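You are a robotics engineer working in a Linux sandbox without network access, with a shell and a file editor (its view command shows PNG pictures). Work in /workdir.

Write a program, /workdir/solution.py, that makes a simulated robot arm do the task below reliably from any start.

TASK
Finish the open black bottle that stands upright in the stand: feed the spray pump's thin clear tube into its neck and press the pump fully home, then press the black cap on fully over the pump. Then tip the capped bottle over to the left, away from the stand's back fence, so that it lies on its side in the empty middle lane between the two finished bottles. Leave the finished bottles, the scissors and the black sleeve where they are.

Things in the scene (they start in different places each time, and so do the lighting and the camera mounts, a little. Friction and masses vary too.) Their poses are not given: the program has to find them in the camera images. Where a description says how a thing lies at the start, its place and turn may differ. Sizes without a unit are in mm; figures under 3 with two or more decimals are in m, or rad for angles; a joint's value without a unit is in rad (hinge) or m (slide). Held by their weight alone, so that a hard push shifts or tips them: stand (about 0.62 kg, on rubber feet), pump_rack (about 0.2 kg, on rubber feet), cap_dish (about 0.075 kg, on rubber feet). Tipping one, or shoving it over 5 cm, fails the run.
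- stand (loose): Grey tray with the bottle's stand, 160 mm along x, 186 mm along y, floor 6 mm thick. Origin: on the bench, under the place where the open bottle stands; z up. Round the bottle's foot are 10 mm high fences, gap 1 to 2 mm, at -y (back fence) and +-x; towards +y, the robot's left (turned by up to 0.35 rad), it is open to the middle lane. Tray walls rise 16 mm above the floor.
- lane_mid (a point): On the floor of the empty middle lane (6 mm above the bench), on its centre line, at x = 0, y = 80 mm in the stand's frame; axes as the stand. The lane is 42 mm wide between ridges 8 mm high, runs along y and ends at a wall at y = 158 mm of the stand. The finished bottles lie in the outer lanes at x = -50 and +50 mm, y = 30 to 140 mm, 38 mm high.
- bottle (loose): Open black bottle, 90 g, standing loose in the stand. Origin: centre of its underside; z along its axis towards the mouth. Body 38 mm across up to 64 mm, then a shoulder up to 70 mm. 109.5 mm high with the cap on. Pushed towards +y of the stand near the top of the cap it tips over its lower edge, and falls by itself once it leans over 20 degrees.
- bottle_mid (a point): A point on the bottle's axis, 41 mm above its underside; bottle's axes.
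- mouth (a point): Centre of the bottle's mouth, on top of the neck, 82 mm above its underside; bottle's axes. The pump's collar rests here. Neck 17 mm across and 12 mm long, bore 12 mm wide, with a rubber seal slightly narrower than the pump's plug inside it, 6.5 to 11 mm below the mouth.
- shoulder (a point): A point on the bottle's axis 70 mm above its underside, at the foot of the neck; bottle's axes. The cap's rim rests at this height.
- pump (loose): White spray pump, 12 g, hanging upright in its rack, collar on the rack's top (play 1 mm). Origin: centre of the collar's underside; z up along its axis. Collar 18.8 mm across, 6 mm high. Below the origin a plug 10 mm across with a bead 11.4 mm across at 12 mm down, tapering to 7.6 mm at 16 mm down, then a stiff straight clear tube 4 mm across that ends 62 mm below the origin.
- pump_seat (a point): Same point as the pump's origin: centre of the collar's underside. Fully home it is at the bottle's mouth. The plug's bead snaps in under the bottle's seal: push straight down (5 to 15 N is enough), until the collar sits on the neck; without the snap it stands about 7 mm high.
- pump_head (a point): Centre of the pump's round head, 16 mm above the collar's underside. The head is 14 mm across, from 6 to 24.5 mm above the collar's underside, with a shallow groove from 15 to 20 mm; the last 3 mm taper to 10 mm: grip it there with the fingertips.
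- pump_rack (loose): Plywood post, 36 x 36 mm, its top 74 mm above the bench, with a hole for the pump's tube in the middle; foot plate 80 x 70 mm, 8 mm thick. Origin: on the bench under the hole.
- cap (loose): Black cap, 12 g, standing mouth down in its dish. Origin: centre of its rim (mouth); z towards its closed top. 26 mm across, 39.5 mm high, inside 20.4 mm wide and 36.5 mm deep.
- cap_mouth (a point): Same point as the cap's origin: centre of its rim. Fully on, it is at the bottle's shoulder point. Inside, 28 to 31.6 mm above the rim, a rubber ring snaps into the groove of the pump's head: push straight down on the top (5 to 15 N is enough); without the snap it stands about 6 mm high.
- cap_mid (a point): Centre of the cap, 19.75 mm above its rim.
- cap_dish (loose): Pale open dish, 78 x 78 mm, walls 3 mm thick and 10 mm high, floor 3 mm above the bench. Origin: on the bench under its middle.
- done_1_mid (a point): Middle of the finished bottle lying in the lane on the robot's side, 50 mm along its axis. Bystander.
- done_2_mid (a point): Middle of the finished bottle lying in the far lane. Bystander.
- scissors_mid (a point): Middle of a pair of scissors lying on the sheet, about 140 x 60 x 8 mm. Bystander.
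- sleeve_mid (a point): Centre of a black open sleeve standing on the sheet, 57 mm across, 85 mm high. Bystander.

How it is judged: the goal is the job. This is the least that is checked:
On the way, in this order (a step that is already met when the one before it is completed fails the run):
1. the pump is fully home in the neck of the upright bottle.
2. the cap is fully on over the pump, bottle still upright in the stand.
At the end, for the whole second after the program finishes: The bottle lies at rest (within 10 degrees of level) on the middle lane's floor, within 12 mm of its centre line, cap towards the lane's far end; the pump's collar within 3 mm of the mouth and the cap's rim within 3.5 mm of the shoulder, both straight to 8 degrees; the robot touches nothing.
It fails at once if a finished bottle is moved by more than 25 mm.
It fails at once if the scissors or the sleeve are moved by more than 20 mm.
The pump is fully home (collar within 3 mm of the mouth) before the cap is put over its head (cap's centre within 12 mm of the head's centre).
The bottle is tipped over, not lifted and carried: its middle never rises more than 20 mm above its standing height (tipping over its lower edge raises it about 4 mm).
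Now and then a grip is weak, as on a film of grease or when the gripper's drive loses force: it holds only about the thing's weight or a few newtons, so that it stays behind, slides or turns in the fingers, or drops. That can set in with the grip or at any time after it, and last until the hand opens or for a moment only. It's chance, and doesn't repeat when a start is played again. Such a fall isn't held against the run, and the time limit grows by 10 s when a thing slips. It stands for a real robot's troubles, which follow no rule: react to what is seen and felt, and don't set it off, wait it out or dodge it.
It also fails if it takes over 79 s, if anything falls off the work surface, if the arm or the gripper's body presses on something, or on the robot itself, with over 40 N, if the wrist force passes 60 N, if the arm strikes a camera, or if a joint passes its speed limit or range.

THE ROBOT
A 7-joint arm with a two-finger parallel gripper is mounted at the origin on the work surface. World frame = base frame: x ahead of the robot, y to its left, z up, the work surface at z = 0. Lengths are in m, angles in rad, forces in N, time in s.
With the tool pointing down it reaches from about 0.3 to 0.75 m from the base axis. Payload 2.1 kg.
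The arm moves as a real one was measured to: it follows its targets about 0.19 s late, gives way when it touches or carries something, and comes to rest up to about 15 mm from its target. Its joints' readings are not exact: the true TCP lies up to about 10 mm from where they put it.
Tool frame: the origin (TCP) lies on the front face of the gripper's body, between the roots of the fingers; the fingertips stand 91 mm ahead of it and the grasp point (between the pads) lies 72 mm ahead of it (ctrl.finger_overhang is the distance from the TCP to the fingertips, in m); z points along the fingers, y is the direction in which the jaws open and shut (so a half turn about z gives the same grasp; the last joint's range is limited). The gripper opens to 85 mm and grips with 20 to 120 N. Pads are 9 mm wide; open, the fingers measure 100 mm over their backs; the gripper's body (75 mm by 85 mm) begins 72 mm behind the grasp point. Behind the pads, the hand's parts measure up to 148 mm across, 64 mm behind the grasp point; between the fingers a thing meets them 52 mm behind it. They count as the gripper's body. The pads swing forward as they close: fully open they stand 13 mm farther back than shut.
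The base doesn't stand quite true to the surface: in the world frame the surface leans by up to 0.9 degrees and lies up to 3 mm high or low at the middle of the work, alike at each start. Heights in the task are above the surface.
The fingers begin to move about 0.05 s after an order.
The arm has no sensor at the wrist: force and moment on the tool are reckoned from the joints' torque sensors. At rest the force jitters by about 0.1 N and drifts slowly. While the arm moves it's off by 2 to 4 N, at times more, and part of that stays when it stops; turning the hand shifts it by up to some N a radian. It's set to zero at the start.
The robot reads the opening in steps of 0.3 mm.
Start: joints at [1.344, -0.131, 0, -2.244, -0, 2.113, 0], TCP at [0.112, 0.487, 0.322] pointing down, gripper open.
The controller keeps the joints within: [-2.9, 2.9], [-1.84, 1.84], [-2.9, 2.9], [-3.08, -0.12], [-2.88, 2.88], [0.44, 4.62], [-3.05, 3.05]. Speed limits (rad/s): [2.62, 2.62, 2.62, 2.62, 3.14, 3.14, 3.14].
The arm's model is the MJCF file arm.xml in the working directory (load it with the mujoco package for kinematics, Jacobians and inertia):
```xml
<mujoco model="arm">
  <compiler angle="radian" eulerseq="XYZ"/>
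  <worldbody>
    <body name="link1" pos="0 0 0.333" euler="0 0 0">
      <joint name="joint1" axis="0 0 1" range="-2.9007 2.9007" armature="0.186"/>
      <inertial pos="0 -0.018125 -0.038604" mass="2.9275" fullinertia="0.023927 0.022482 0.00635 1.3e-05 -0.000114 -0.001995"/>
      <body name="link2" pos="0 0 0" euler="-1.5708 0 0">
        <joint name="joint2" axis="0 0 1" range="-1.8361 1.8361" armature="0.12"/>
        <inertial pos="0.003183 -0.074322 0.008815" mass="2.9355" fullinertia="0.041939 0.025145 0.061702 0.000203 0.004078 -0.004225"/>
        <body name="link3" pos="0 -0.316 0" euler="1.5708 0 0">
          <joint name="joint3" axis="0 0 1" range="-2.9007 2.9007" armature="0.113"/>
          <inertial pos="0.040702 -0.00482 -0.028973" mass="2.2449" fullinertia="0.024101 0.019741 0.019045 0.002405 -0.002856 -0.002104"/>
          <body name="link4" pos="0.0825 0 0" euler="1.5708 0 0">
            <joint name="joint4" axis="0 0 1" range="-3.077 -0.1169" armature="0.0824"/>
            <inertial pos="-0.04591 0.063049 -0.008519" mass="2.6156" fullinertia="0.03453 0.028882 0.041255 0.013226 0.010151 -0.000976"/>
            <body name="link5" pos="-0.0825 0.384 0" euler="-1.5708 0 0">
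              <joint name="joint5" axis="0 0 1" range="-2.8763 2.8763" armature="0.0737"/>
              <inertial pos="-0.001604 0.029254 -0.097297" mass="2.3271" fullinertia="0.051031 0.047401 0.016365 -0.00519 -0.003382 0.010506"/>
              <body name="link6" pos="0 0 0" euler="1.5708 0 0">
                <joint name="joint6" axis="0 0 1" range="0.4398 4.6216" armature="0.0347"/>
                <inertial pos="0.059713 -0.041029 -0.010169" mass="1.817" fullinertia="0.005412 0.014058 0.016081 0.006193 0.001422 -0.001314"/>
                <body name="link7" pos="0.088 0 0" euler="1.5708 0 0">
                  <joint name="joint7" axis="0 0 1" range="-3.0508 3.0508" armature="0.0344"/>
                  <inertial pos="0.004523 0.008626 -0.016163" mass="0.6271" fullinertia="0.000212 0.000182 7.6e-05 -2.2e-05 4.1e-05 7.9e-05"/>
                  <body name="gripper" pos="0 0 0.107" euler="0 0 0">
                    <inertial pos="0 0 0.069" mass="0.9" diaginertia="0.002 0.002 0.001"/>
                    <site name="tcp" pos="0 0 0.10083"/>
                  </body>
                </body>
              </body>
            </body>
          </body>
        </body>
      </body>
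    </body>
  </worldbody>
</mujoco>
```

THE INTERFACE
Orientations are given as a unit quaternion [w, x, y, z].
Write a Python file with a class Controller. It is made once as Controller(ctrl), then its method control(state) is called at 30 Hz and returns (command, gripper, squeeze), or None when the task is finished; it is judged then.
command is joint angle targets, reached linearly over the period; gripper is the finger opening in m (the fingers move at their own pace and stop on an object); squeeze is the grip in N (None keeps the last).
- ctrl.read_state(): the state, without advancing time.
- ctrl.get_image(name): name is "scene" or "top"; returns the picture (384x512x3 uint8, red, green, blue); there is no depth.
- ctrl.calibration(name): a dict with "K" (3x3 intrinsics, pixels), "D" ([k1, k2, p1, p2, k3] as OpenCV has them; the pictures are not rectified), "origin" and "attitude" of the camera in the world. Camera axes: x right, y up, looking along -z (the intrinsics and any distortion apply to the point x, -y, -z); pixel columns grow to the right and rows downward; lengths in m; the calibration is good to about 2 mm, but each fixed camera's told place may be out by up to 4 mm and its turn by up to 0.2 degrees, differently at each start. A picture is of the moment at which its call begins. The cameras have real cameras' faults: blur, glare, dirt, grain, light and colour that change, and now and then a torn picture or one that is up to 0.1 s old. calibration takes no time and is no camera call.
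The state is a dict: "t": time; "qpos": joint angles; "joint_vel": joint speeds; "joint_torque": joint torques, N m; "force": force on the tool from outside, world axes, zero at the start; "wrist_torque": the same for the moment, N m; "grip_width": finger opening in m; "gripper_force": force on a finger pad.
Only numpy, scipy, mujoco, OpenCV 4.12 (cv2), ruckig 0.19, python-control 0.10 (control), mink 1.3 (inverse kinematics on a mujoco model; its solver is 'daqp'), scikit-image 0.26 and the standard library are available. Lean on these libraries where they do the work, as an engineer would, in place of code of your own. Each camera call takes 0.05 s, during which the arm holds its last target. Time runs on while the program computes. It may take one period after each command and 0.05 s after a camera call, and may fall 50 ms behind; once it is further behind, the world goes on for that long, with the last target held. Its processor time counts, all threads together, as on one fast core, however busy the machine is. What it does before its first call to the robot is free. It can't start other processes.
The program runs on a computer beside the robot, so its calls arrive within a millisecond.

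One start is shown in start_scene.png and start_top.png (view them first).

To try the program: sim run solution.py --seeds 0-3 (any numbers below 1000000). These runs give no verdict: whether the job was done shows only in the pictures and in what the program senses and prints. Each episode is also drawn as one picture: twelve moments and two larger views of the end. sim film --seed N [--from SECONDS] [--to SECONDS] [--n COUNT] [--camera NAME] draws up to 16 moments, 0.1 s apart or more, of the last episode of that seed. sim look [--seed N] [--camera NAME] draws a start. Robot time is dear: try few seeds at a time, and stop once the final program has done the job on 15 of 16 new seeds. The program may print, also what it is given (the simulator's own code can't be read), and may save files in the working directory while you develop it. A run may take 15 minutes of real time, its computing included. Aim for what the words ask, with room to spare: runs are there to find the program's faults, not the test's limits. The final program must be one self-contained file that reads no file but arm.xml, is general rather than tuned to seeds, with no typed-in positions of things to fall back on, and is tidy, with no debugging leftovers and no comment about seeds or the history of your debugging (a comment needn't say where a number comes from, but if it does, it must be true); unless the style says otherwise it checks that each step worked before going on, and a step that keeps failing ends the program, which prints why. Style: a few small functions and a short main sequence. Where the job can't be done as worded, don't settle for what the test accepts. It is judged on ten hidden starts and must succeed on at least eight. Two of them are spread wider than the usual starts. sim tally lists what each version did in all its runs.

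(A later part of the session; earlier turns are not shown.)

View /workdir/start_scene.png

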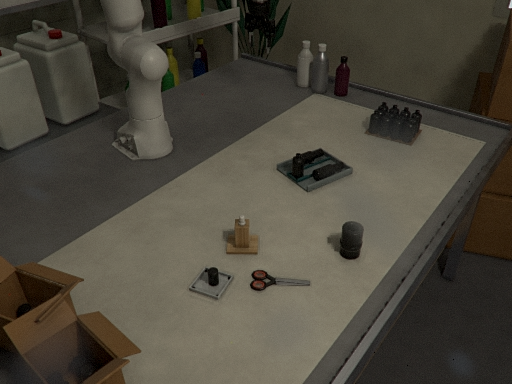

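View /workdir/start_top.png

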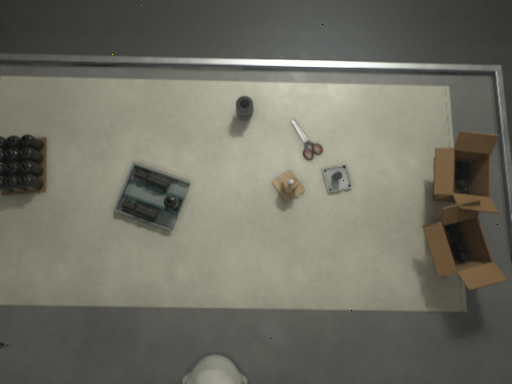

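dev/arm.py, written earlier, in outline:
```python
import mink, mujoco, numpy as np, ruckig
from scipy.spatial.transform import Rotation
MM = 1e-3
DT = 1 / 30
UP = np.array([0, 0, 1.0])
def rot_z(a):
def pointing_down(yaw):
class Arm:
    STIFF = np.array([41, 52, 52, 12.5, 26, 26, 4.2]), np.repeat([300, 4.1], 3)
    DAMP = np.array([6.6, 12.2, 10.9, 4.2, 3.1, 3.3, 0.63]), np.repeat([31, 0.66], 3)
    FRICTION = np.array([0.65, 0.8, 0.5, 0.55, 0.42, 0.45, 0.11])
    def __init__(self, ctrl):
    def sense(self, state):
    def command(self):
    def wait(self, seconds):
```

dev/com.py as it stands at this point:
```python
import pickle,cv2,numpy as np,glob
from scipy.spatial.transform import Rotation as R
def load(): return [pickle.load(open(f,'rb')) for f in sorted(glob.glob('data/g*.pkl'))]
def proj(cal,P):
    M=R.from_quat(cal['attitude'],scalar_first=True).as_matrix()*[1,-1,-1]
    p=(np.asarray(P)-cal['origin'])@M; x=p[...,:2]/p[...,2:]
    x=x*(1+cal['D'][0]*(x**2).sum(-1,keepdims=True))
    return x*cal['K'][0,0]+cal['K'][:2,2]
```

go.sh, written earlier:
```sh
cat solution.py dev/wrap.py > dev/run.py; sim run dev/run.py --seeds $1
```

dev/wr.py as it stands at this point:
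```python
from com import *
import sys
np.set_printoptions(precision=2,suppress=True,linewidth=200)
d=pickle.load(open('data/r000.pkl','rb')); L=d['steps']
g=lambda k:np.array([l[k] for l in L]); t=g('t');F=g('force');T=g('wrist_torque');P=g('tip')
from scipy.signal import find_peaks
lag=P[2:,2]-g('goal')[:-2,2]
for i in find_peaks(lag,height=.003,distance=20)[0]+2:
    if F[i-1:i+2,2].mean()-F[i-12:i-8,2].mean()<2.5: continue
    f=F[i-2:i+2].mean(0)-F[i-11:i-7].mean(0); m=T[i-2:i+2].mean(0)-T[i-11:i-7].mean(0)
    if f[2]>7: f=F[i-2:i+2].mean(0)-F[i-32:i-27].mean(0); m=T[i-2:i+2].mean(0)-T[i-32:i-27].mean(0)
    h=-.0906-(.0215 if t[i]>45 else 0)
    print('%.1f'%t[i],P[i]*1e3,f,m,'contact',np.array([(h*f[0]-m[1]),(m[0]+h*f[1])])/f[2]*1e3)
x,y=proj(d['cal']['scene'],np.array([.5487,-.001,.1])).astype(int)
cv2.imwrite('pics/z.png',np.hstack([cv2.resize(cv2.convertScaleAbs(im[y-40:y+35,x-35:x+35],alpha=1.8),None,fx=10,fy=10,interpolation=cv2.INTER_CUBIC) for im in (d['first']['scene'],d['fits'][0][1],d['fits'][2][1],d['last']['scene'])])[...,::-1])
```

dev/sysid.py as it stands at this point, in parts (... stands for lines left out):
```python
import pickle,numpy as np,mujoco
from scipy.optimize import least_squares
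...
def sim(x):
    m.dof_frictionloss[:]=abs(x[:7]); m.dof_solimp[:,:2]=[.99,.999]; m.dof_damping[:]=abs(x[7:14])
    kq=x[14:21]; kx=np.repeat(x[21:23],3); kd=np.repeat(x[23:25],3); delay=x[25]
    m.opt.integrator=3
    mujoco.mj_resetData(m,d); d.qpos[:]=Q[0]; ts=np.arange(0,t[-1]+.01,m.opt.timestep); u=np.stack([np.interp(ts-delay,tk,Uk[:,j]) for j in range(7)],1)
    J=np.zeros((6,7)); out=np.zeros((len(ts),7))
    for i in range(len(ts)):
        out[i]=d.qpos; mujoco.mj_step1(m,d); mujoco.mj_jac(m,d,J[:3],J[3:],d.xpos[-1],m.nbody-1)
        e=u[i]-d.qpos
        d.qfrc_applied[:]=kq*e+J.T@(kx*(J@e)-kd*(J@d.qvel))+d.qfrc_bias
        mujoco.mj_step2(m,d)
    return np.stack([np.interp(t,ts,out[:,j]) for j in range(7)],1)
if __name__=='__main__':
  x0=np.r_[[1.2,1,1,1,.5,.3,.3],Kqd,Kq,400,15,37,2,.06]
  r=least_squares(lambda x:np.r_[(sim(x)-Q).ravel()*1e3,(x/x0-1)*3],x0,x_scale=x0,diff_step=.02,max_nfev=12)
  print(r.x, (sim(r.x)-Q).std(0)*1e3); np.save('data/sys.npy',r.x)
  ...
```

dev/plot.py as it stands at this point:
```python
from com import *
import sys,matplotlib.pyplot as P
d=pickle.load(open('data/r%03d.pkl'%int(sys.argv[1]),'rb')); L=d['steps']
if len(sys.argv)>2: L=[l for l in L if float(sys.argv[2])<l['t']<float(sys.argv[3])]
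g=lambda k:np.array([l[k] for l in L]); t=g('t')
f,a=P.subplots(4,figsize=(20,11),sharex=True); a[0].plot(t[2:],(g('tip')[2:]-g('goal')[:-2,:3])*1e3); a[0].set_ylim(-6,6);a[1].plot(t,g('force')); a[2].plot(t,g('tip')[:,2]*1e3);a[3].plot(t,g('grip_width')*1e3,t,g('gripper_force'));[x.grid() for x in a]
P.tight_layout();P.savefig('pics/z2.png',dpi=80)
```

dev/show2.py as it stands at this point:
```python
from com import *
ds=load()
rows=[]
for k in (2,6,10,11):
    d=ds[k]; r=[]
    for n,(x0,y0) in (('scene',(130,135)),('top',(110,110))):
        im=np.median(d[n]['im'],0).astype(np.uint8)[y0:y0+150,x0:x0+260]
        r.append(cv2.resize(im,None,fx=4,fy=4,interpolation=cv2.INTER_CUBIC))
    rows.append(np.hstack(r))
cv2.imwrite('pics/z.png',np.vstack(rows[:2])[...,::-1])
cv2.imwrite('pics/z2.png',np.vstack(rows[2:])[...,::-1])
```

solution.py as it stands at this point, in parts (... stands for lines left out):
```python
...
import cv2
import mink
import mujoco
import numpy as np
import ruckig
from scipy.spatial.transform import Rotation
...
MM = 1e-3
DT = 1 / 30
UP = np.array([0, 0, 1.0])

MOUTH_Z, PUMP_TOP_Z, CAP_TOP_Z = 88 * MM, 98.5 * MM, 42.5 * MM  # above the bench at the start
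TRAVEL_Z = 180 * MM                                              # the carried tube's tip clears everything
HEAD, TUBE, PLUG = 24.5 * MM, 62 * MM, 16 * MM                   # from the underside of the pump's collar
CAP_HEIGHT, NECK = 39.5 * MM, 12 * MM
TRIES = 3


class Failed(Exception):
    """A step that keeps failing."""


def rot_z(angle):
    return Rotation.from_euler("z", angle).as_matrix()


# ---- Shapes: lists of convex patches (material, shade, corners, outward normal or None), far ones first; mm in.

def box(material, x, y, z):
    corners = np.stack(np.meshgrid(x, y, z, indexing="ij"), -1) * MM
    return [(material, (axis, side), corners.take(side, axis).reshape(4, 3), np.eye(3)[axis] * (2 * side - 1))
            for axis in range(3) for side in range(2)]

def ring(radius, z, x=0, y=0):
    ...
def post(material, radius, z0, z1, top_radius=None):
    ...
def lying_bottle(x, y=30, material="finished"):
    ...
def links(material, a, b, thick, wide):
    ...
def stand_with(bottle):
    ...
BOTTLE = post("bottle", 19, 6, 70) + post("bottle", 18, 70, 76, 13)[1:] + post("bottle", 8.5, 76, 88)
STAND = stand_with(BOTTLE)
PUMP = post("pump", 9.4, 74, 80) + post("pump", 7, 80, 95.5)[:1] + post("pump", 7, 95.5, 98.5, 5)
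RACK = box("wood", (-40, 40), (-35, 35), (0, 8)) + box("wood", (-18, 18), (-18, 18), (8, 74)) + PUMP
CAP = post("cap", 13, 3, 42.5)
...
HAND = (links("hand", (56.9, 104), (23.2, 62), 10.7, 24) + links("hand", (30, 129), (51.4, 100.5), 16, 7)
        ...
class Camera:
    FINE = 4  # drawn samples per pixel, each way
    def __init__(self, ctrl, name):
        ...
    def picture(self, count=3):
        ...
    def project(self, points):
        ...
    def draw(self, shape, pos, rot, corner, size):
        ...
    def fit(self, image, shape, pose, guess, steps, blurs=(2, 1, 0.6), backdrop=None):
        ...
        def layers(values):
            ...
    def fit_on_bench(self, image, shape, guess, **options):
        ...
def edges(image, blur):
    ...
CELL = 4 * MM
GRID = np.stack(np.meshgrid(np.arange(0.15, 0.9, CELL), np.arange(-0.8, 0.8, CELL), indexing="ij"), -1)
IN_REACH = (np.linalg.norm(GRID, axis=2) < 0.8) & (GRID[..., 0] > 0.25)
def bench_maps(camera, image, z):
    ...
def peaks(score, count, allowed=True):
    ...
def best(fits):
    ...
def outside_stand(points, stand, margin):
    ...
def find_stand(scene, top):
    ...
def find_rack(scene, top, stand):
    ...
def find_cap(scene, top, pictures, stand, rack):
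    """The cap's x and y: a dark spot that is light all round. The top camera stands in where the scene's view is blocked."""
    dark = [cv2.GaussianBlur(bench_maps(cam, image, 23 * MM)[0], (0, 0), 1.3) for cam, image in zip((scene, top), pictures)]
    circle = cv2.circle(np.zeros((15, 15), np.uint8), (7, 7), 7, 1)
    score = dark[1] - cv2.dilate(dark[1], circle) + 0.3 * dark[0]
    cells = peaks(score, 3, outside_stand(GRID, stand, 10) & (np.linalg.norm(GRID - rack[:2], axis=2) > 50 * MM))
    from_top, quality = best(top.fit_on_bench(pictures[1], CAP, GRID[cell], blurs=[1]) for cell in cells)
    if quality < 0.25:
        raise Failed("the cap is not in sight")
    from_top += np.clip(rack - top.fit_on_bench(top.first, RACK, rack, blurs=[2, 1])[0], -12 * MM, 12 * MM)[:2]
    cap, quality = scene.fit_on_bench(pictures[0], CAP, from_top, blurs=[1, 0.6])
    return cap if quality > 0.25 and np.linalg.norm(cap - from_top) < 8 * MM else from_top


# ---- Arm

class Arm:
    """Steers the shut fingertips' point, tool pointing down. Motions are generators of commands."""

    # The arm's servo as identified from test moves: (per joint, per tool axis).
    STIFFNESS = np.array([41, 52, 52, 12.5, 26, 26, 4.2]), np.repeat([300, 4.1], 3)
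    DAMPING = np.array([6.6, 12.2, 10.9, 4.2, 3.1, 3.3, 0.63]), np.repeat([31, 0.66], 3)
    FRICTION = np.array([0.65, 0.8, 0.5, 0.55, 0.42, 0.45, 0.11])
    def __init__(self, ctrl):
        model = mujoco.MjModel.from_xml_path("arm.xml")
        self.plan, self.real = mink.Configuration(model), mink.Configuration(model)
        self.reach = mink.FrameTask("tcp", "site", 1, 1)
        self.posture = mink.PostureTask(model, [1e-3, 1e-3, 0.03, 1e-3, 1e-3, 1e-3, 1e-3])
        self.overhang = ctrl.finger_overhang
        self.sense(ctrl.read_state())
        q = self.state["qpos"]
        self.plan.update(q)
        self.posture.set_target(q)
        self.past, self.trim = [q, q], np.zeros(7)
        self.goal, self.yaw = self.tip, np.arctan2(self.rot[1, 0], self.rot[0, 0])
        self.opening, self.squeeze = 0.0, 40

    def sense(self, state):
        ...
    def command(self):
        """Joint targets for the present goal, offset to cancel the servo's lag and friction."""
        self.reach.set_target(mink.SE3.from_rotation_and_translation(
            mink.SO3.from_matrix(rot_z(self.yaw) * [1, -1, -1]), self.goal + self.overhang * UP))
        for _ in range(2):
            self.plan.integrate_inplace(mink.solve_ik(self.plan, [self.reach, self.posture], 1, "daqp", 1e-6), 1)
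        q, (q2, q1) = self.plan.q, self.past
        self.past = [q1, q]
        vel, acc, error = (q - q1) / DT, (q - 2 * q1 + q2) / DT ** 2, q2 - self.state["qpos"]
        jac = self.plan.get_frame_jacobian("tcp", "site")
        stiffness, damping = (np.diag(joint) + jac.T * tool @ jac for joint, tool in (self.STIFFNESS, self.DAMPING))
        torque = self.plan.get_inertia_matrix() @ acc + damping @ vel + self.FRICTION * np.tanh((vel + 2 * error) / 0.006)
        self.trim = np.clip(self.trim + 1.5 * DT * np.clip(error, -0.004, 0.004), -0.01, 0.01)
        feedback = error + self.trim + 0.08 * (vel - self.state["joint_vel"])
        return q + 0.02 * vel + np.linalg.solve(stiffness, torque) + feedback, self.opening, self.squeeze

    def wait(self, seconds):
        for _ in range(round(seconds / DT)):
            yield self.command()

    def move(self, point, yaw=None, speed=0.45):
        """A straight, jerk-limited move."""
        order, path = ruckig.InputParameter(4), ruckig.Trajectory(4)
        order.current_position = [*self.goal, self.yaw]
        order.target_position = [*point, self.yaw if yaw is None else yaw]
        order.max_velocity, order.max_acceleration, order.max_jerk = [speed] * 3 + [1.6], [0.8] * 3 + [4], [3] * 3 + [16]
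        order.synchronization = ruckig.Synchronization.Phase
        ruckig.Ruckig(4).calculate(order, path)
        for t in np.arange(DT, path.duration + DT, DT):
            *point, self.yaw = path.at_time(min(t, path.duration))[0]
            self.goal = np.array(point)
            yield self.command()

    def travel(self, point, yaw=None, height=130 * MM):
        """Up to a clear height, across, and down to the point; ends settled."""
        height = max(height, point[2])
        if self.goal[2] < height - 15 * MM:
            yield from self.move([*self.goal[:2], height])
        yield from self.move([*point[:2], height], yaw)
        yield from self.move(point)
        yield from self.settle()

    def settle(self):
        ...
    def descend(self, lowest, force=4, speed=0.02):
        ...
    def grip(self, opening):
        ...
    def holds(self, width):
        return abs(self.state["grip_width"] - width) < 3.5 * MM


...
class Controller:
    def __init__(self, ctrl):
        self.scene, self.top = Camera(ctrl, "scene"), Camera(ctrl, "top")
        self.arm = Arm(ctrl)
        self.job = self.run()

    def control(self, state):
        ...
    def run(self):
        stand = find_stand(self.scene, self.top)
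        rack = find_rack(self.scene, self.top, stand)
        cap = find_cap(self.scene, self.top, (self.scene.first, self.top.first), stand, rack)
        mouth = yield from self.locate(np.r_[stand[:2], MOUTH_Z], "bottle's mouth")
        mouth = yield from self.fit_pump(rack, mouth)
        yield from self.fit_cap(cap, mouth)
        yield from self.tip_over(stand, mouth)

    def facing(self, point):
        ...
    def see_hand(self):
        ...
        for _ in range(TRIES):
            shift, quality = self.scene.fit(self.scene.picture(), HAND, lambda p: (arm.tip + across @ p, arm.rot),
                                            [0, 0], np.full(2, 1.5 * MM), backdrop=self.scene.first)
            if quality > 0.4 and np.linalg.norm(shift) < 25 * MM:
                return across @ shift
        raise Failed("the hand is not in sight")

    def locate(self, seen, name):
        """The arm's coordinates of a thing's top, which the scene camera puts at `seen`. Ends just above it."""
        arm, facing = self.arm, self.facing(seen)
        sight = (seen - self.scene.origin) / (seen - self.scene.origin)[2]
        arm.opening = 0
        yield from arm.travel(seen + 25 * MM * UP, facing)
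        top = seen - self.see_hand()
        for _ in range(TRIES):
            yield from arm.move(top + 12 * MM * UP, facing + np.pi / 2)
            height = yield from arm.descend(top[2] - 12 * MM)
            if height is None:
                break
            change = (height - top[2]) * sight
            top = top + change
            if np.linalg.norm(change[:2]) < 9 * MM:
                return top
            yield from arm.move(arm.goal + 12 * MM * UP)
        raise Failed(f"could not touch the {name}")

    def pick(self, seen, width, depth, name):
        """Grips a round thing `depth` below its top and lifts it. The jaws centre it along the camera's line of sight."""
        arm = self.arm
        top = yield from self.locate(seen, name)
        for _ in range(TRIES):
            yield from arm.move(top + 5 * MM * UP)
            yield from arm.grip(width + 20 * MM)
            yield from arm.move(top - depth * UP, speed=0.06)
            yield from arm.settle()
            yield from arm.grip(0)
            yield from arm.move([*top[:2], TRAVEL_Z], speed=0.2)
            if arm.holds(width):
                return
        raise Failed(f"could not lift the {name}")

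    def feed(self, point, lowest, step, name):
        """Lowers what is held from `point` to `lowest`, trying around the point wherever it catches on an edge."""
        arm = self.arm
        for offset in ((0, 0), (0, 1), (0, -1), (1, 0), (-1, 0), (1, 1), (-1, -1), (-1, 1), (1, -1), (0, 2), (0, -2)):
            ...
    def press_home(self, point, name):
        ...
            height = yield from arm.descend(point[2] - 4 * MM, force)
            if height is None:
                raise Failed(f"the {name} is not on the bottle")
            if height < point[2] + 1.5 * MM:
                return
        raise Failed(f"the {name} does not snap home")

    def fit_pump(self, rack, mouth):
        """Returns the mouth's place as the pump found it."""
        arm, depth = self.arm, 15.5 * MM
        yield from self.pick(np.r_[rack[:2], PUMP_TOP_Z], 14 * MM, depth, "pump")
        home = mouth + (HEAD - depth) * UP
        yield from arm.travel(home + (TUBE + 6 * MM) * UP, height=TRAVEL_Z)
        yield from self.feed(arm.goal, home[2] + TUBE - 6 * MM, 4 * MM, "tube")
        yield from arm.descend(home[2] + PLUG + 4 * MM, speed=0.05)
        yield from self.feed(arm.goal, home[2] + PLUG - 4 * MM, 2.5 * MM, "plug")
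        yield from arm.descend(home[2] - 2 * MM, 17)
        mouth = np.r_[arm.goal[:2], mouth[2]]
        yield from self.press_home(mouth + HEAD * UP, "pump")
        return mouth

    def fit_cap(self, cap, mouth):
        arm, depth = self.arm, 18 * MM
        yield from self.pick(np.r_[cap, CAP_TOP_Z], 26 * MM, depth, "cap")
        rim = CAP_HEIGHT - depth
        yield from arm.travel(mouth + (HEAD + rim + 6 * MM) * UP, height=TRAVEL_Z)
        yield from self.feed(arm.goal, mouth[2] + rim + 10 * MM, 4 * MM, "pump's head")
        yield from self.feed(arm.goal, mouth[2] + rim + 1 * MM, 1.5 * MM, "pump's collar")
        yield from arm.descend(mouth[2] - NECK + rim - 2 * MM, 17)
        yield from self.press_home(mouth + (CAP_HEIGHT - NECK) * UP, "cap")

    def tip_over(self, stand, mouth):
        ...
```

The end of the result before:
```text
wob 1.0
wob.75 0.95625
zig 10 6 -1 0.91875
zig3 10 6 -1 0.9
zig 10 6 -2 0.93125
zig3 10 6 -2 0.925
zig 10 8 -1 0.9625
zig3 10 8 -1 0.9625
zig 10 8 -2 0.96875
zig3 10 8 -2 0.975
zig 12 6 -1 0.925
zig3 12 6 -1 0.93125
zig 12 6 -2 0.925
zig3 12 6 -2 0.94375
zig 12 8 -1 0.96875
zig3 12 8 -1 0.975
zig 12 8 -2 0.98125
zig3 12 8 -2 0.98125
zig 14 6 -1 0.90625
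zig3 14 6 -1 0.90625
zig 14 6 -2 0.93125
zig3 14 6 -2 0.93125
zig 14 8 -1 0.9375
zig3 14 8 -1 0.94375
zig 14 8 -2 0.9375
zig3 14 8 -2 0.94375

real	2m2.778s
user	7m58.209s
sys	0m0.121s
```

```bash
cd /workdir; cat > dev/sysid2.py <<'E'
import pickle,numpy as np,mujoco
from scipy.optimize import least_squares
from multiprocessing import Pool
np.set_printoptions(precision=3,suppress=True,linewidth=200)
L=pickle.load(open('data/r000.pkl','rb'))['steps'][:-1]
m=mujoco.MjModel.from_xml_path('arm.xml'); m.opt.gravity[:]=0; m.opt.timestep=1/300; d=mujoco.MjData(m)
t=np.array([l['t'] for l in L]); U=np.array([l['u'] for l in L]); Q=np.array([l['qpos'] for l in L]); V=np.array([l['joint_vel'] for l in L])
t1=np.r_[t[1:],t[-1]+1/30]-1/30
tk=np.c_[t1,t1+1/30-1e-6].ravel(); Uk=np.stack([np.r_[U[:1],U[:-1]],U],1).reshape(-1,7)
segs=[(2.2,4.6),(4.6,6.9),(7.6,9.1),(9.9,12),(12,14.6),(15.4,16.8),(17.5,19.3),(19.5,22),(22,25.5),(27.6,29.4),(30.9,33.5),(33.5,35.5),(38.5,41),(41,43.5),(43.5,46)]
def sim(x):
    m.dof_frictionloss[:]=abs(x[:7]); m.dof_solimp[:,:2]=[.99,.999]; m.dof_damping[:]=abs(x[7:14])
    kq=x[14:21]; kx=np.repeat(x[21:23],3); kd=np.repeat(x[23:25],3); delay=x[25]; m.opt.integrator=3; R=[]
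    for a,b in segs:
        I=np.flatnonzero((t>a)&(t<b)); mujoco.mj_resetData(m,d); d.qpos[:]=Q[I[0]]; d.qvel[:]=V[I[0]]; ts=np.arange(t[I[0]],b+.01,m.opt.timestep); u=np.stack([np.interp(ts-delay,tk,Uk[:,j]) for j in range(7)],1)
        J=np.zeros((6,7)); out=np.zeros((len(ts),7))
        for i in range(len(ts)):
            out[i]=d.qpos; mujoco.mj_step1(m,d); mujoco.mj_jac(m,d,J[:3],J[3:],d.xpos[-1],m.nbody-1)
            e=u[i]-d.qpos
            d.qfrc_applied[:]=kq*e+J.T@(kx*(J@e)-kd*(J@d.qvel))+d.qfrc_bias
            mujoco.mj_step2(m,d)
        R.append(np.stack([np.interp(t[I],ts,out[:,j]) for j in range(7)],1)-Q[I])
    return np.vstack(R)*1e3
x0=np.load('data/sys.npy'); print(sim(x0).std(0))
r=least_squares(lambda x:np.r_[sim(x).ravel(),(x/x0-1)*4],x0,x_scale=x0,diff_step=.02,max_nfev=15)
print(x0,'\n',r.x,sim(r.x).std(0)); np.save('data/sys2.npy',r.x)
E
python dev/sysid2.py
```

```text
[1.445 3.488 0.422 2.33  0.197 2.65  1.694]
[  0.764   0.791   0.582   0.649   0.5     0.532   0.127   6.585  12.187  10.904   4.212   3.064   3.254   0.627  40.971  52.547  51.84   12.489  25.583  26.434   4.214 302.663   4.14   31.361
   0.656   0.045] 
 [  1.069   1.004   0.971   0.806   0.5     0.537   0.211  11.185   9.885  11.898   3.92    3.075   3.249   0.677  81.189  41.227  64.604  15.178 -16.093  26.5     4.732 386.377   9.305  37.36
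   1.273   0.059] [1.03  2.598 0.426 1.859 0.121 1.362 1.243]
```

```bash
cd /workdir; python - <<'E'
s=open('solution.py').read()
def rep(a,b):
    global s
    assert s.count(a)==1,a
    s=s.replace(a,b)
def between(a,b,new):
    global s
    i=s.index(a); j=s.index(b,i) if b else len(s)
    s=s[:i]+new+s[j:]
rep("[0.65, 0.8, 0.5, 0.55, 0.42, 0.45, 0.11]","[0.8, 0.85, 0.65, 0.6, 0.42, 0.45, 0.14]")
rep("self.goal, self.yaw = self.tip, np.arctan2(self.rot[1, 0], self.rot[0, 0])","self.goal, self.yaw, self.lean = self.tip, np.arctan2(self.rot[1, 0], self.rot[0, 0]), np.zeros(2)")
between("        self.reach.set_target(","        for _ in range(2):","""        rot = leaning(self.lean) @ rot_z(self.yaw)
        self.reach.set_target(mink.SE3.from_rotation_and_translation(
            mink.SO3.from_matrix(rot * [1, -1, -1]), self.goal + self.overhang * rot[:, 2]))
""")
rep("# ---- Shapes:",'''def leaning(lean):
    """The rotation that tips the z axis towards the x, y vector `lean`, by its length in rad."""
    return Rotation.from_rotvec([-lean[1], lean[0], 0]).as_matrix()


# ---- Shapes:''')
between("    def move(self","    def travel(",'''    def move(self, point, yaw=None, lean=(0, 0), speed=0.45):
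        """A straight, jerk-limited move."""
        order, path = ruckig.InputParameter(6), ruckig.Trajectory(6)
        order.current_position = [*self.goal, self.yaw, *self.lean]
        order.target_position = [*point, self.yaw if yaw is None else yaw, *lean]
        order.max_velocity = [speed] * 3 + [1.7, 0.6, 0.6]
        order.max_acceleration = [0.8] * 3 + [4, 1.5, 1.5]
        order.max_jerk = [2] * 3 + [16, 5, 5]
        order.synchronization = ruckig.Synchronization.Phase
        ruckig.Ruckig(6).calculate(order, path)
        for t in np.arange(DT, path.duration + DT, DT):
            now = np.array(path.at_time(min(t, path.duration))[0])
            self.goal, self.yaw, self.lean = now[:3], now[3], now[4:]
            yield self.command()

''')
rep('''        mouth = yield from self.locate(np.r_[stand[:2], MOUTH_Z], "bottle's mouth")
        mouth = yield from self.fit_pump(rack, mouth)
''','''        cap = yield from self.locate(np.r_[cap, CAP_TOP_Z], "cap")  # first, as its wide top is the easiest to hit
        mouth = yield from self.locate(np.r_[stand[:2], MOUTH_Z], "bottle's mouth")
        pump = yield from self.locate(np.r_[rack[:2], PUMP_TOP_Z], "pump")
        mouth = yield from self.fit_pump(pump, mouth)
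''')
rep("        self.job = self.run()","        self.bench_z = None  # the bench's height in the arm's coordinates, from the last touch\n        self.job = self.run()")
between("    def locate(","    def feed(",'''    def locate(self, seen, name):
        """The arm's coordinates of a thing's top, which the scene camera puts at `seen`. Ends touching it."""
        arm, facing = self.arm, self.facing(seen)
        sight = (seen - self.scene.origin) / (seen - self.scene.origin)[2]
        arm.opening = 0
        yield from arm.travel(seen + ((self.bench_z or 0) + 24 * MM) * UP, facing)
        top, doubt = seen - self.see_hand(), 12 * MM
        if self.bench_z is not None:
            top, doubt = top + (seen[2] + self.bench_z - top[2]) * sight, 7 * MM
        for guess in (top, top + doubt * sight, top - doubt * sight):
            yield from arm.move([*guess[:2], top[2] + doubt], facing + np.pi / 2)
            height = yield from arm.descend(top[2] - doubt)
            if height is not None:
                self.bench_z = height - seen[2]
                return top + (height - top[2]) * sight
            yield from arm.move([*guess[:2], top[2] + doubt])
        raise Failed(f"could not touch the {name}")

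    def pick(self, top, width, depth, name):
        """Grips a round thing `depth` below its top and lifts it. The jaws centre it along the camera's line of sight."""
        arm = self.arm
        for _ in range(TRIES):
            yield from arm.travel(top + 6 * MM * UP, self.facing(top) + np.pi / 2)
            yield from arm.grip(width + 20 * MM)
            yield from arm.move(top - depth * UP, speed=0.06)
            yield from arm.settle()
            yield from arm.grip(0)
            yield from arm.move([*top[:2], TRAVEL_Z], speed=0.2)
            if arm.holds(width):
                return
        raise Failed(f"could not lift the {name}")

''')
rep("return abs(self.state[\"grip_width\"] - width) < 3.5 * MM","return -6 * MM < self.state[\"grip_width\"] - width < 2 * MM  # the pads give by up to about 4 mm")
rep('''        height = max(height, point[2])
''','''        height = max(height, point[2]) if np.linalg.norm(point[:2] - self.goal[:2]) > 20 * MM else point[2]
''')
rep("def fit_pump(self, rack, mouth)","def fit_pump(self, pump, mouth)")
rep("self.pick(np.r_[rack[:2], PUMP_TOP_Z], 14","self.pick(pump, 14")
rep("self.pick(np.r_[cap, CAP_TOP_Z], 26","self.pick(cap, 26")
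rep('''        yield from self.feed(arm.goal, mouth[2] + rim + 1 * MM, 1.5 * MM, "pump's collar")
''','''        yield from self.pass_collar(np.r_[arm.goal[:2], mouth[2] + COLLAR], rim)
''')
rep("CAP_HEIGHT, NECK = 39.5 * MM, 12 * MM","CAP_HEIGHT, NECK, COLLAR = 39.5 * MM, 12 * MM, 6 * MM")
rep("    def fit_cap(",'''    def pass_collar(self, collar, rim):
        """Works the cap's rim, `rim` below the fingertips, over the collar's top, which it clears by under 1 mm.

        The cap is tilted so that one side of the rim hooks down past the collar, then swept across, which draws the
        loose bottle into line, and straightened as it goes down.
        """
        arm = self.arm
        for turn in np.arange(4) * np.pi / 2:
            way = rot_z(arm.yaw + turn)[:, 0]
            for along, height, tilt in ((-8, 4, 0.19), (-8, -2, 0.19), (7, -3.5, 0.19), (0, -7, 0)):
                lean = -tilt * way[:2]
                yield from arm.move(collar + (along * way + height * UP) * MM + rim * leaning(lean)[:, 2], lean=lean, speed=0.03)
            yield from arm.wait(0.1)
            if arm.tip[2] - rim < collar[2] - 3.5 * MM:
                return
            yield from arm.move(collar + (rim + 4 * MM) * UP)
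        raise Failed("the cap does not pass the pump's collar")

    def fit_cap(''')
open('solution.py','w').write(s)
E
sh dev/go.sh 2-5
```

```text
seed 2: ran (65.0 s, 1.48 s of it while the program computed)
  peaks (forces smoothed over 0.04 s; joint_speed as a share of its limit): {'wrist_N': 18.98, 'joint_speed': 0.7}
  printed:
      6.2   fit 14 [ 5.9 -4.2] 0.57
      8.6 descend 27.3 -> 50.2 | tip [ 425.  -441.8   50.6] w 0.0
      8.6 locate [ 428.1 -436.2   42.5] cap -> [ 435.5 -448.4   50.2] | tip [ 425.  -441.8   50.6] w 0.0
     12.4   fit 14 [-1.6 -3.8] 0.65
     15.2 descend 88.7 -> 93.5 | tip [561.7 -15.3  93.6] w -0.0
     15.2 locate [548.7  -1.   88. ] bottle's mouth -> [558.9 -12.4  93.5] | tip [561.7 -15.3  93.6] w -0.0
     18.1   fit 14 [ 1.8 -3.9] 0.59
     20.8 descend 97.0 -> 104.4 | tip [ 556.4 -225.9  104.8] w 0.0
     20.8 locate [ 548.  -215.1   98.5] pump -> [ 556.  -226.7  104.4] | tip [ 556.4 -225.9  104.8] w 0.0
     24.4 pick [ 556.  -226.7  104.4] 14.0 15.5 pump -> None | tip [ 555.6 -226.2  179. ] w 10.7
     27.4 descend 158.5 3 25.0 -> None | tip [558.5 -12.7 158.4] w 10.7
     27.4 feed [558.9 -12.4 170.5] 158.5 4.0 tube -> None | tip [558.5 -12.7 158.4] w 10.7
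     28.6 descend 122.5 -> None | tip [559.  -12.7 122.2] w 10.7
     29.0 descend 114.5 3 25.0 -> None | tip [558.7 -12.6 113.9] w 10.7
     29.0 feed [558.9 -12.4 121. ] 114.5 2.5 plug -> None | tip [558.7 -12.6 113.9] w 10.7
     30.6 descend 100.5 17 -> 101.3 | tip [559.6 -11.6 102.1] w 10.7
     34.2 descend 114.0 17 -> 117.9 | tip [558.8 -12.1 118.2] w 0.0
     34.2 press_home [558.9 -12.4 118. ] pump -> None | tip [558.8 -12.1 118.2] w 0.0
     34.2 fit_pump [ 556.  -226.7  104.4] [558.9 -12.4  93.5] -> [558.9 -12.4  93.5] | tip [558.8 -12.1 118.2] w 0.0
     40.5 pick [ 435.5 -448.4   50.2] 26.0 18.0 cap -> None | tip [ 434.9 -447.9  178.3] w 23.7
     45.0 descend 125.0 3 25.0 -> 140.0 | tip [558.7 -13.1 140.5] w 23.7
     47.0 descend 125.0 3 25.0 -> 140.5 | tip [555.2 -10.3 140.8] w 23.7
     49.7 descend 125.0 3 25.0 -> None | tip [562.1 -14.1 124.9] w 23.7
     49.7 feed [558.9 -12.4 145.5] 125.0 4.0 pump's head -> None | tip [562.1 -14.1 124.9] w 23.7
     53.0 pass_collar [562.3 -14.5  99.5] 21.5 -> None | tip [562.9 -14.  113.8] w 23.7
     54.3 descend 101.0 17 -> 103.7 | tip [563.1 -13.7 104.4] w 23.7
     58.1 descend 117.0 17 -> 121.0 | tip [558.5 -12.5 121.2] w -0.0
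     58.1 press_home [558.9 -12.4 121. ] cap -> None | tip [558.5 -12.5 121.2] w -0.0
     58.1 fit_cap [ 435.5 -448.4   50.2] [558.9 -12.4  93.5] -> None | tip [558.5 -12.5 121.2] w -0.0
     63.6 tip_over [ 548.7   -1.  -285.3] [558.9 -12.4  93.5] -> None | tip [568.7  20.7 190. ] w 0.0
    log 2  63.6
seed 3: ran (61.11 s, 1.46 s of it while the program computed)
  peaks (forces smoothed over 0.04 s; joint_speed as a share of its limit): {'wrist_N': 18.52, 'joint_speed': 0.67}
  printed:
      6.0   fit 14 [ 2.6 -1.5] 0.55
      8.6 descend 29.4 -> 48.8 | tip [ 572.2 -397.7   49.1] w -0.0
      8.6 locate [ 573.7 -395.2   42.5] cap -> [ 578.1 -402.6   48.8] | tip [ 572.2 -397.7   49.1] w -0.0
     12.5   fit 14 [-3.9 -0.2] 0.77
     15.3 descend 87.3 -> 94.3 | tip [464.7 -14.1  94.6] w 0.0
     15.3 locate [454.3  -8.4  88. ] bottle's mouth -> [464.2 -14.3  94.3] | tip [464.7 -14.1  94.6] w 0.0
     18.1   fit 14 [-0.4 -0.8] 0.53
     20.9 descend 97.8 -> 103.9 | tip [ 618.3 -196.8  104.3] w 0.0
     20.9 locate [ 611.2 -189.5   98.5] pump -> [ 616.7 -195.7  103.9] | tip [ 618.3 -196.8  104.3] w 0.0
     25.1 pick [ 616.7 -195.7  103.9] 14.0 15.5 pump -> None | tip [ 616.  -195.7  179. ] w 10.7
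     28.1 descend 159.3 3 25.0 -> None | tip [463.7 -14.3 159.2] w 10.7
     28.1 feed [464.2 -14.3 171.3] 159.3 4.0 tube -> None | tip [463.7 -14.3 159.2] w 10.7
     29.2 descend 123.3 -> None | tip [464.2 -14.3 123.3] w 12.1
     29.7 descend 115.3 3 25.0 -> None | tip [463.6 -14.3 115. ] w 12.1
     29.7 feed [464.2 -14.3 122.3] 115.3 2.5 plug -> None | tip [463.6 -14.3 115. ] w 12.1
     31.9 descend 101.3 17 -> 101.4 | tip [465.4 -14.1 102. ] w 10.7
     35.5 descend 114.8 17 -> 118.8 | tip [464.  -14.3 119. ] w 0.0
     35.5 press_home [464.2 -14.3 118.8] pump -> None | tip [464.  -14.3 119. ] w 0.0
     35.5 fit_pump [ 616.7 -195.7  103.9] [464.2 -14.3  94.3] -> [464.2 -14.3  94.3] | tip [464.  -14.3 119. ] w 0.0
     41.7 pick [ 578.1 -402.6   48.8] 26.0 18.0 cap -> None | tip [ 577.5 -402.4  177.9] w 23.7
     45.7 descend 125.8 3 25.0 -> None | tip [463.8 -14.8 125.8] w 23.7
     45.7 feed [464.2 -14.3 146.3] 125.8 4.0 pump's head -> None | tip [463.8 -14.8 125.8] w 23.7
     48.9 pass_collar [464.2 -14.3 100.3] 21.5 -> None | tip [465.  -13.5 114.3] w 23.7
     50.1 descend 101.8 17 -> 104.7 | tip [464.7 -13.3 105.5] w 23.7
     53.8 descend 117.8 17 -> 121.9 | tip [464.  -14.3 122. ] w 0.0
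     53.8 press_home [464.2 -14.3 121.8] cap -> None | tip [464.  -14.3 122. ] w 0.0
     53.8 fit_cap [ 578.1 -402.6   48.8] [464.2 -14.3  94.3] -> None | tip [464.  -14.3 122. ] w 0.0
     59.7 tip_over [454.3  -8.4  53.1] [464.2 -14.3  94.3] -> None | tip [461.9  20.4 192. ] w 0.0
    log 4  59.7
seed 4: ran (63.46 s, 1.57 s of it while the program computed)
  peaks (forces smoothed over 0.04 s; joint_speed as a share of its limit): {'wrist_N': 18.18, 'joint_speed': 0.68}
  printed:
      5.5   fit 14 [-3.9 -7.1] 0.71
      8.0 descend 24.6 -> 48.2 | tip [ 529.3 -118.7   48.7] w -0.0
      8.0 locate [ 523.4 -117.8   42.5] cap -> [ 538.9 -130.3   48.2] | tip [ 529.3 -118.7   48.7] w -0.0
     11.5   fit 14 [-7.1 -5.8] 0.66
     14.2 descend 86.7 -> 93.8 | tip [527.8 132.4  94.1] w 0.0
     14.2 locate [509.5 145.5  88. ] bottle's mouth -> [527.2 132.1  93.8] | tip [527.8 132.4  94.1] w 0.0
     18.2   fit 14 [ 0.8 -6.4] 0.71
     20.9 descend 97.3 -> 105.4 | tip [ 474.3 -362.8  105.8] w 0.0
     20.9 locate [ 461.1 -350.6   98.5] pump -> [ 474.8 -363.3  105.4] | tip [ 474.3 -362.8  105.8] w 0.0
     25.0 pick [ 474.8 -363.3  105.4] 14.0 15.5 pump -> None | tip [ 474.6 -363.   179.4] w 10.7
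     28.5 descend 158.8 3 25.0 -> None | tip [527.1 131.1 158.7] w 10.7
     28.5 feed [527.2 132.1 170.8] 158.8 4.0 tube -> None | tip [527.1 131.1 158.7] w 10.7
     29.7 descend 122.8 -> None | tip [527.4 131.6 122.6] w 10.7
     30.6 descend 114.8 3 25.0 -> 117.6 | tip [527.6 131.9 118.3] w 10.7
     32.2 descend 114.8 3 25.0 -> None | tip [525.2 133.9 114.5] w 10.7
     32.2 feed [527.2 132.1 121.4] 114.8 2.5 plug -> None | tip [525.2 133.9 114.5] w 10.7
     33.7 descend 100.8 17 -> 101.9 | tip [525.8 134.7 102.3] w 10.7
     37.3 descend 114.3 17 -> 118.2 | tip [524.8 133.7 118.4] w 0.0
     37.3 press_home [525.2 133.6 118.3] pump -> None | tip [524.8 133.7 118.4] w 0.0
     37.3 fit_pump [ 474.8 -363.3  105.4] [527.2 132.1  93.8] -> [525.2 133.6  93.8] | tip [524.8 133.7 118.4] w 0.0
     43.3 pick [ 538.9 -130.3   48.2] 26.0 18.0 cap -> None | tip [ 537.8 -129.9  178.6] w 23.7
     47.5 descend 125.3 3 25.0 -> None | tip [525.  133.  125.3] w 23.7
     47.5 feed [525.2 133.6 145.8] 125.3 4.0 pump's head -> None | tip [525.  133.  125.3] w 23.7
     50.7 pass_collar [525.2 133.6  99.8] 21.5 -> None | tip [525.9 134.8 113.7] w 23.7
     52.6 descend 101.3 17 -> 103.2 | tip [525.9 134.9 104. ] w 23.7
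     56.3 descend 117.3 17 -> 121.3 | tip [524.9 133.5 121.5] w -0.0
     56.3 press_home [525.2 133.6 121.3] cap -> None | tip [524.9 133.5 121.5] w -0.0
     56.3 fit_cap [ 538.9 -130.3   48.2] [525.2 133.6  93.8] -> None | tip [524.9 133.5 121.5] w -0.0
     62.1 tip_over [ 509.5  145.5 -297.4] [525.2 133.6  93.8] -> None | tip [535.6 166.7 190.7] w 0.0
    log 1  62.1
seed 5: ran (66.74 s, 1.19 s of it while the program computed)
  peaks (forces smoothed over 0.04 s; joint_speed as a share of its limit): {'wrist_N': 24.19, 'joint_speed': 0.67}
  printed:
      5.9   fit 14 [-1.5 -2.5] 0.63
      8.5 descend 28.5 -> 48.9 | tip [ 486.9 -219.    49.4] w 0.0
      8.5 locate [ 484.4 -218.4   42.5] cap -> [ 494.1 -226.3   48.9] | tip [ 486.9 -219.    49.4] w 0.0
     12.1   fit 14 [-4.5 -1.6] 0.64
     14.9 descend 87.4 -> 93.4 | tip [578.7 -11.4  93.6] w -0.0
     14.9 locate [567.4  -3.9  88. ] bottle's mouth -> [577.2 -10.4  93.4] | tip [578.7 -11.4  93.6] w -0.0
     18.4   fit 14 [-3.  -1.9] 0.66
     21.1 descend 96.9 -> 104.5 | tip [ 514.2 -109.2  105. ] w 0.0
     21.1 locate [ 503.8 -102.4   98.5] pump -> [ 514.  -110.   104.5] | tip [ 514.2 -109.2  105. ] w 0.0
     29.4 pick [ 514.  -110.   104.5] 14.0 15.5 pump -> None | tip [ 513.3 -109.6  179.3] w 10.7
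     32.1 descend 158.4 3 25.0 -> None | tip [576.9 -10.9 158.3] w 10.7
     32.1 feed [577.2 -10.4 170.4] 158.4 4.0 tube -> None | tip [576.9 -10.9 158.3] w 10.7
     33.3 descend 122.4 -> None | tip [577.3 -10.9 122.2] w 10.7
     33.8 descend 114.4 3 25.0 -> None | tip [576.7 -10.9 113.8] w 10.7
     33.8 feed [577.2 -10.4 121. ] 114.4 2.5 plug -> None | tip [576.7 -10.9 113.8] w 10.7
     35.3 descend 100.4 17 -> 102.0 | tip [577.4 -10.2 102.7] w 10.7
     38.8 descend 113.9 17 -> 117.7 | tip [577.2 -10.3 118. ] w 0.0
     38.8 press_home [577.2 -10.4 117.9] pump -> None | tip [577.2 -10.3 118. ] w 0.0
     38.8 fit_pump [ 514.  -110.   104.5] [577.2 -10.4  93.4] -> [577.2 -10.4  93.4] | tip [577.2 -10.3 118. ] w 0.0
     44.7 pick [ 494.1 -226.3   48.9] 26.0 18.0 cap -> None | tip [ 493.3 -225.5  178.7] w 23.7
     48.9 descend 124.9 3 25.0 -> 125.1 | tip [577.4 -10.6 125.7] w 23.1
     51.3 descend 124.9 3 25.0 -> None | tip [574.3  -7.4 124.9] w 23.1
     51.3 feed [577.2 -10.4 145.4] 124.9 4.0 pump's head -> None | tip [574.3  -7.4 124.9] w 23.1
     54.4 pass_collar [574.4  -7.5  99.4] 21.5 -> None | tip [575.9  -6.9 116.4] w 23.1
     55.9 descend 100.9 17 -> 115.1 | tip [574.9  -7.1 116.4] w 23.1
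     59.5 descend 116.9 17 -> 120.7 | tip [577.7  -9.3 121.2] w 0.0
     59.5 press_home [577.2 -10.4 120.9] cap -> None | tip [577.7  -9.3 121.2] w 0.0
     59.5 fit_cap [ 494.1 -226.3   48.9] [577.2 -10.4  93.4] -> None | tip [577.7  -9.3 121.2] w 0.0
     65.3 tip_over [ 567.4   -3.9 -153. ] [577.2 -10.4  93.4] -> None | tip [582.4  24.  189.8] w 0.0
    log 3  65.3
seed 2 drawn, picture: /workdir/pics/film_21_2.png
seed 3 drawn, picture: /workdir/pics/film_21_3.png
seed 4 drawn, picture: /workdir/pics/film_21_4.png
seed 5 drawn, picture: /workdir/pics/film_21_5.png
4 run
```

```bash
cd /workdir; cat > dev/ends.py <<'E'
from com import *
import sys
out=[]
for k in sys.argv[1:]:
    d=pickle.load(open('data/r%03d.pkl'%int(k),'rb')); x,y=proj(d['cal']['scene'],np.r_[d['steps'][-1]['tip'][:2]+[-.01,.03],.04]).astype(int)
    im=d['last']['scene'][y-45:y+35,x-50:x+50]
    im=cv2.resize((255*(im/im.max())**.7).astype(np.uint8),None,fx=5,fy=5,interpolation=cv2.INTER_CUBIC); cv2.putText(im,k,(5,25),0,.8,(255,0,0),2); out.append(im)
while len(out)%4: out.append(out[0]*0)
cv2.imwrite('pics/z.png',np.vstack([np.hstack(out[i:i+4]) for i in range(0,len(out),4)])[...,::-1])
E
python dev/ends.py 1 2 3 4; python dev/plot.py 3 20 62
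```

View /workdir/pics/z.png

View /workdir/pics/z2.png

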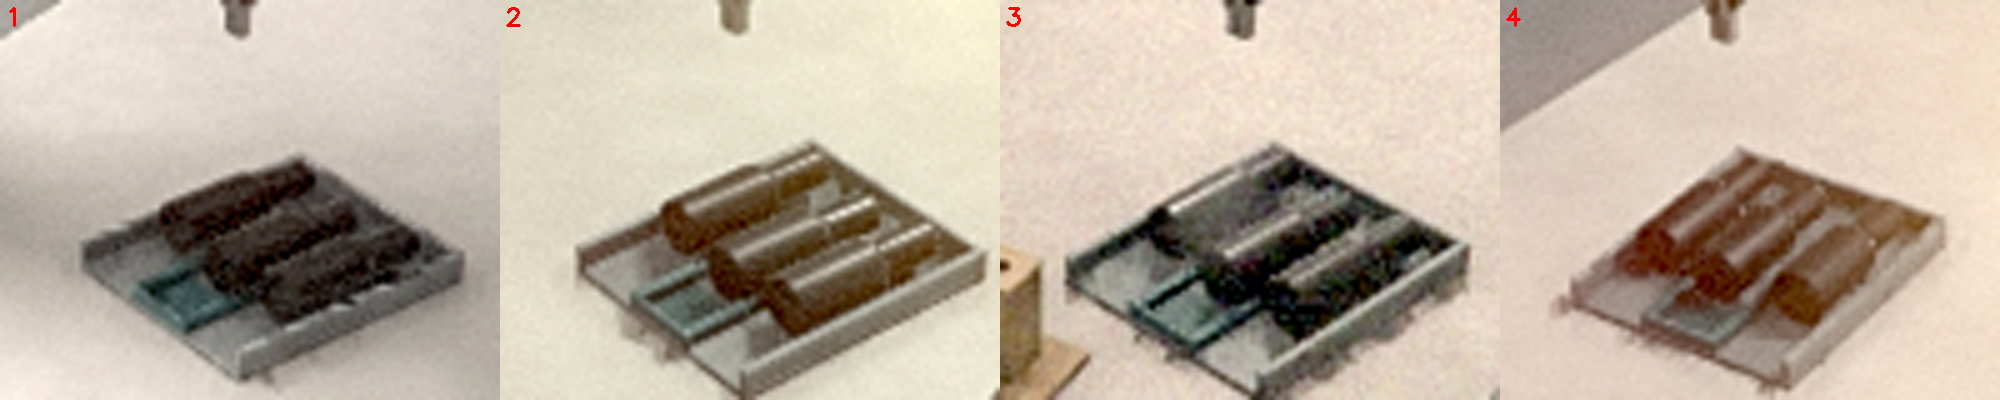

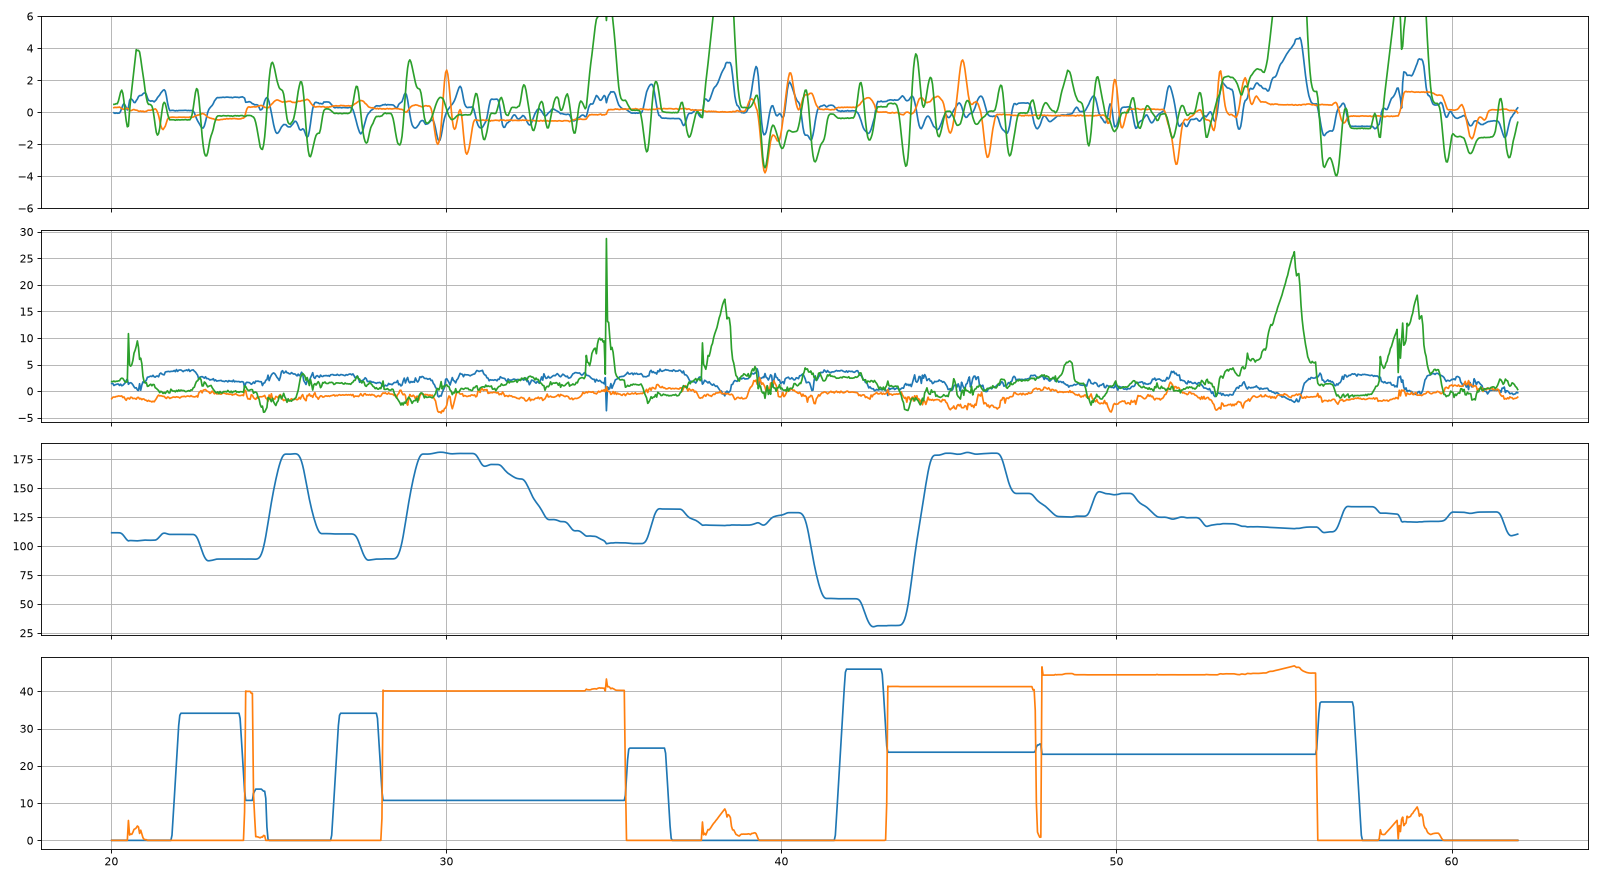

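```bash
cd /workdir; cat > dev/slips.py <<'E'
from com import *
import sys
for k in sys.argv[1:]:
    d=pickle.load(open('data/r%03d.pkl'%int(k),'rb')); L=d['steps']; on=False; rows=[]
    for i,l in enumerate(L):
        if l['op']==0 and l['gripper_force']>30 and not on: on=True; t0=l['t']
        if on and (l['op']>0 or l['grip_width']<.002): on=False
        if on and l['gripper_force']<30: rows.append((l['t'],l['t']-t0,l['gripper_force'],l['grip_width']*1e3,l['tip'][2]*1e3))
    print(k,len(rows))
    for r in rows[::max(1,len(rows)//14)]: print('   t %.2f since %.2f F %.2f w %.1f z %.0f'%r)
E
python dev/slips.py 1 2 3 4; python - <<'E'
import pickle,numpy as np,mujoco,sys
import solution as S
m=mujoco.MjModel.from_xml_path('arm.xml'); d=mujoco.MjData(m)
for k in (3,4):
  L=pickle.load(open('data/r%03d.pkl'%k,'rb'))['steps']; l=[l for l in L if l['t']>36][0]
  d.qpos[:]=l['qpos']; mujoco.mj_forward(m,d); J=np.zeros((6,7)); mujoco.mj_jacSite(m,d,J[:3],J[3:],0)
  K=np.diag(S.Arm.STIFFNESS[0])+J.T*S.Arm.STIFFNESS[1]@J; Jt=np.zeros((3,7)); mujoco.mj_jac(m,d,Jt,None,l['tip'],m.nbody-1)
  C=Jt@np.linalg.inv(K)@Jt.T; print(l['tip'],C[:,2]/C[2,2],np.linalg.inv(C).round())
E
```

```text
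1 0
2 0
3 18
   t 24.24 since 0.23 F 12.46 w 12.7 z 89
   t 24.27 since 0.27 F 6.33 w 13.2 z 89
   t 24.31 since 0.30 F 0.99 w 13.8 z 89
   t 24.34 since 0.33 F 0.98 w 13.8 z 89
   t 24.38 since 0.37 F 0.92 w 13.8 z 89
   t 24.41 since 0.40 F 0.81 w 13.8 z 90
   t 24.44 since 0.43 F 0.68 w 13.8 z 91
   t 24.48 since 0.47 F 0.91 w 13.8 z 93
   t 24.51 since 0.50 F 0.87 w 13.5 z 96
   t 24.54 since 0.53 F 1.33 w 13.2 z 99
   t 24.57 since 0.57 F 1.24 w 13.2 z 103
   t 24.61 since 0.60 F 0.00 w 11.3 z 109
   t 24.64 since 0.63 F 0.00 w 3.6 z 114
   t 47.61 since 4.43 F 10.07 w 25.0 z 140
   t 47.64 since 4.47 F 2.23 w 25.6 z 139
   t 47.67 since 4.50 F 1.48 w 25.6 z 138
   t 47.71 since 4.53 F 0.86 w 25.9 z 138
   t 47.74 since 4.57 F 0.85 w 25.9 z 137
4 54
   t 28.81 since 5.03 F 18.13 w 12.1 z 131
   t 28.91 since 5.13 F 18.44 w 12.1 z 126
   t 29.01 since 5.23 F 18.44 w 12.1 z 124
   t 29.11 since 5.33 F 17.96 w 12.1 z 124
   t 29.21 since 5.43 F 17.92 w 12.1 z 124
   t 29.31 since 5.53 F 17.91 w 12.1 z 122
   t 29.41 since 5.63 F 17.91 w 12.1 z 122
   t 29.51 since 5.73 F 17.91 w 12.1 z 122
   t 29.61 since 5.83 F 17.92 w 12.1 z 119
   t 29.71 since 5.93 F 17.90 w 12.1 z 115
   t 29.81 since 6.03 F 17.89 w 12.1 z 114
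   t 29.91 since 6.13 F 17.90 w 12.1 z 114
   t 30.01 since 6.23 F 17.90 w 12.1 z 112
   t 30.11 since 6.33 F 18.07 w 12.1 z 109
   t 30.21 since 6.43 F 17.96 w 12.4 z 108
   t 30.31 since 6.53 F 18.68 w 12.4 z 107
   t 30.41 since 6.63 F 18.05 w 12.4 z 107
   t 30.51 since 6.73 F 18.20 w 12.7 z 107
[ 0.57868283 -0.01022136  0.1078102 ] [ 0.50046911 -0.00872655  1.        ] [[ 429.   -2. -215.]
 [  -2.  331.    4.]
 [-215.    4.  556.]]
[ 0.47334989 -0.04848149  0.12056324] [ 0.61411776 -0.06263151  1.        ] [[ 470.  -10. -289.]
 [ -10.  374.   29.]
 [-289.   29.  680.]]
```

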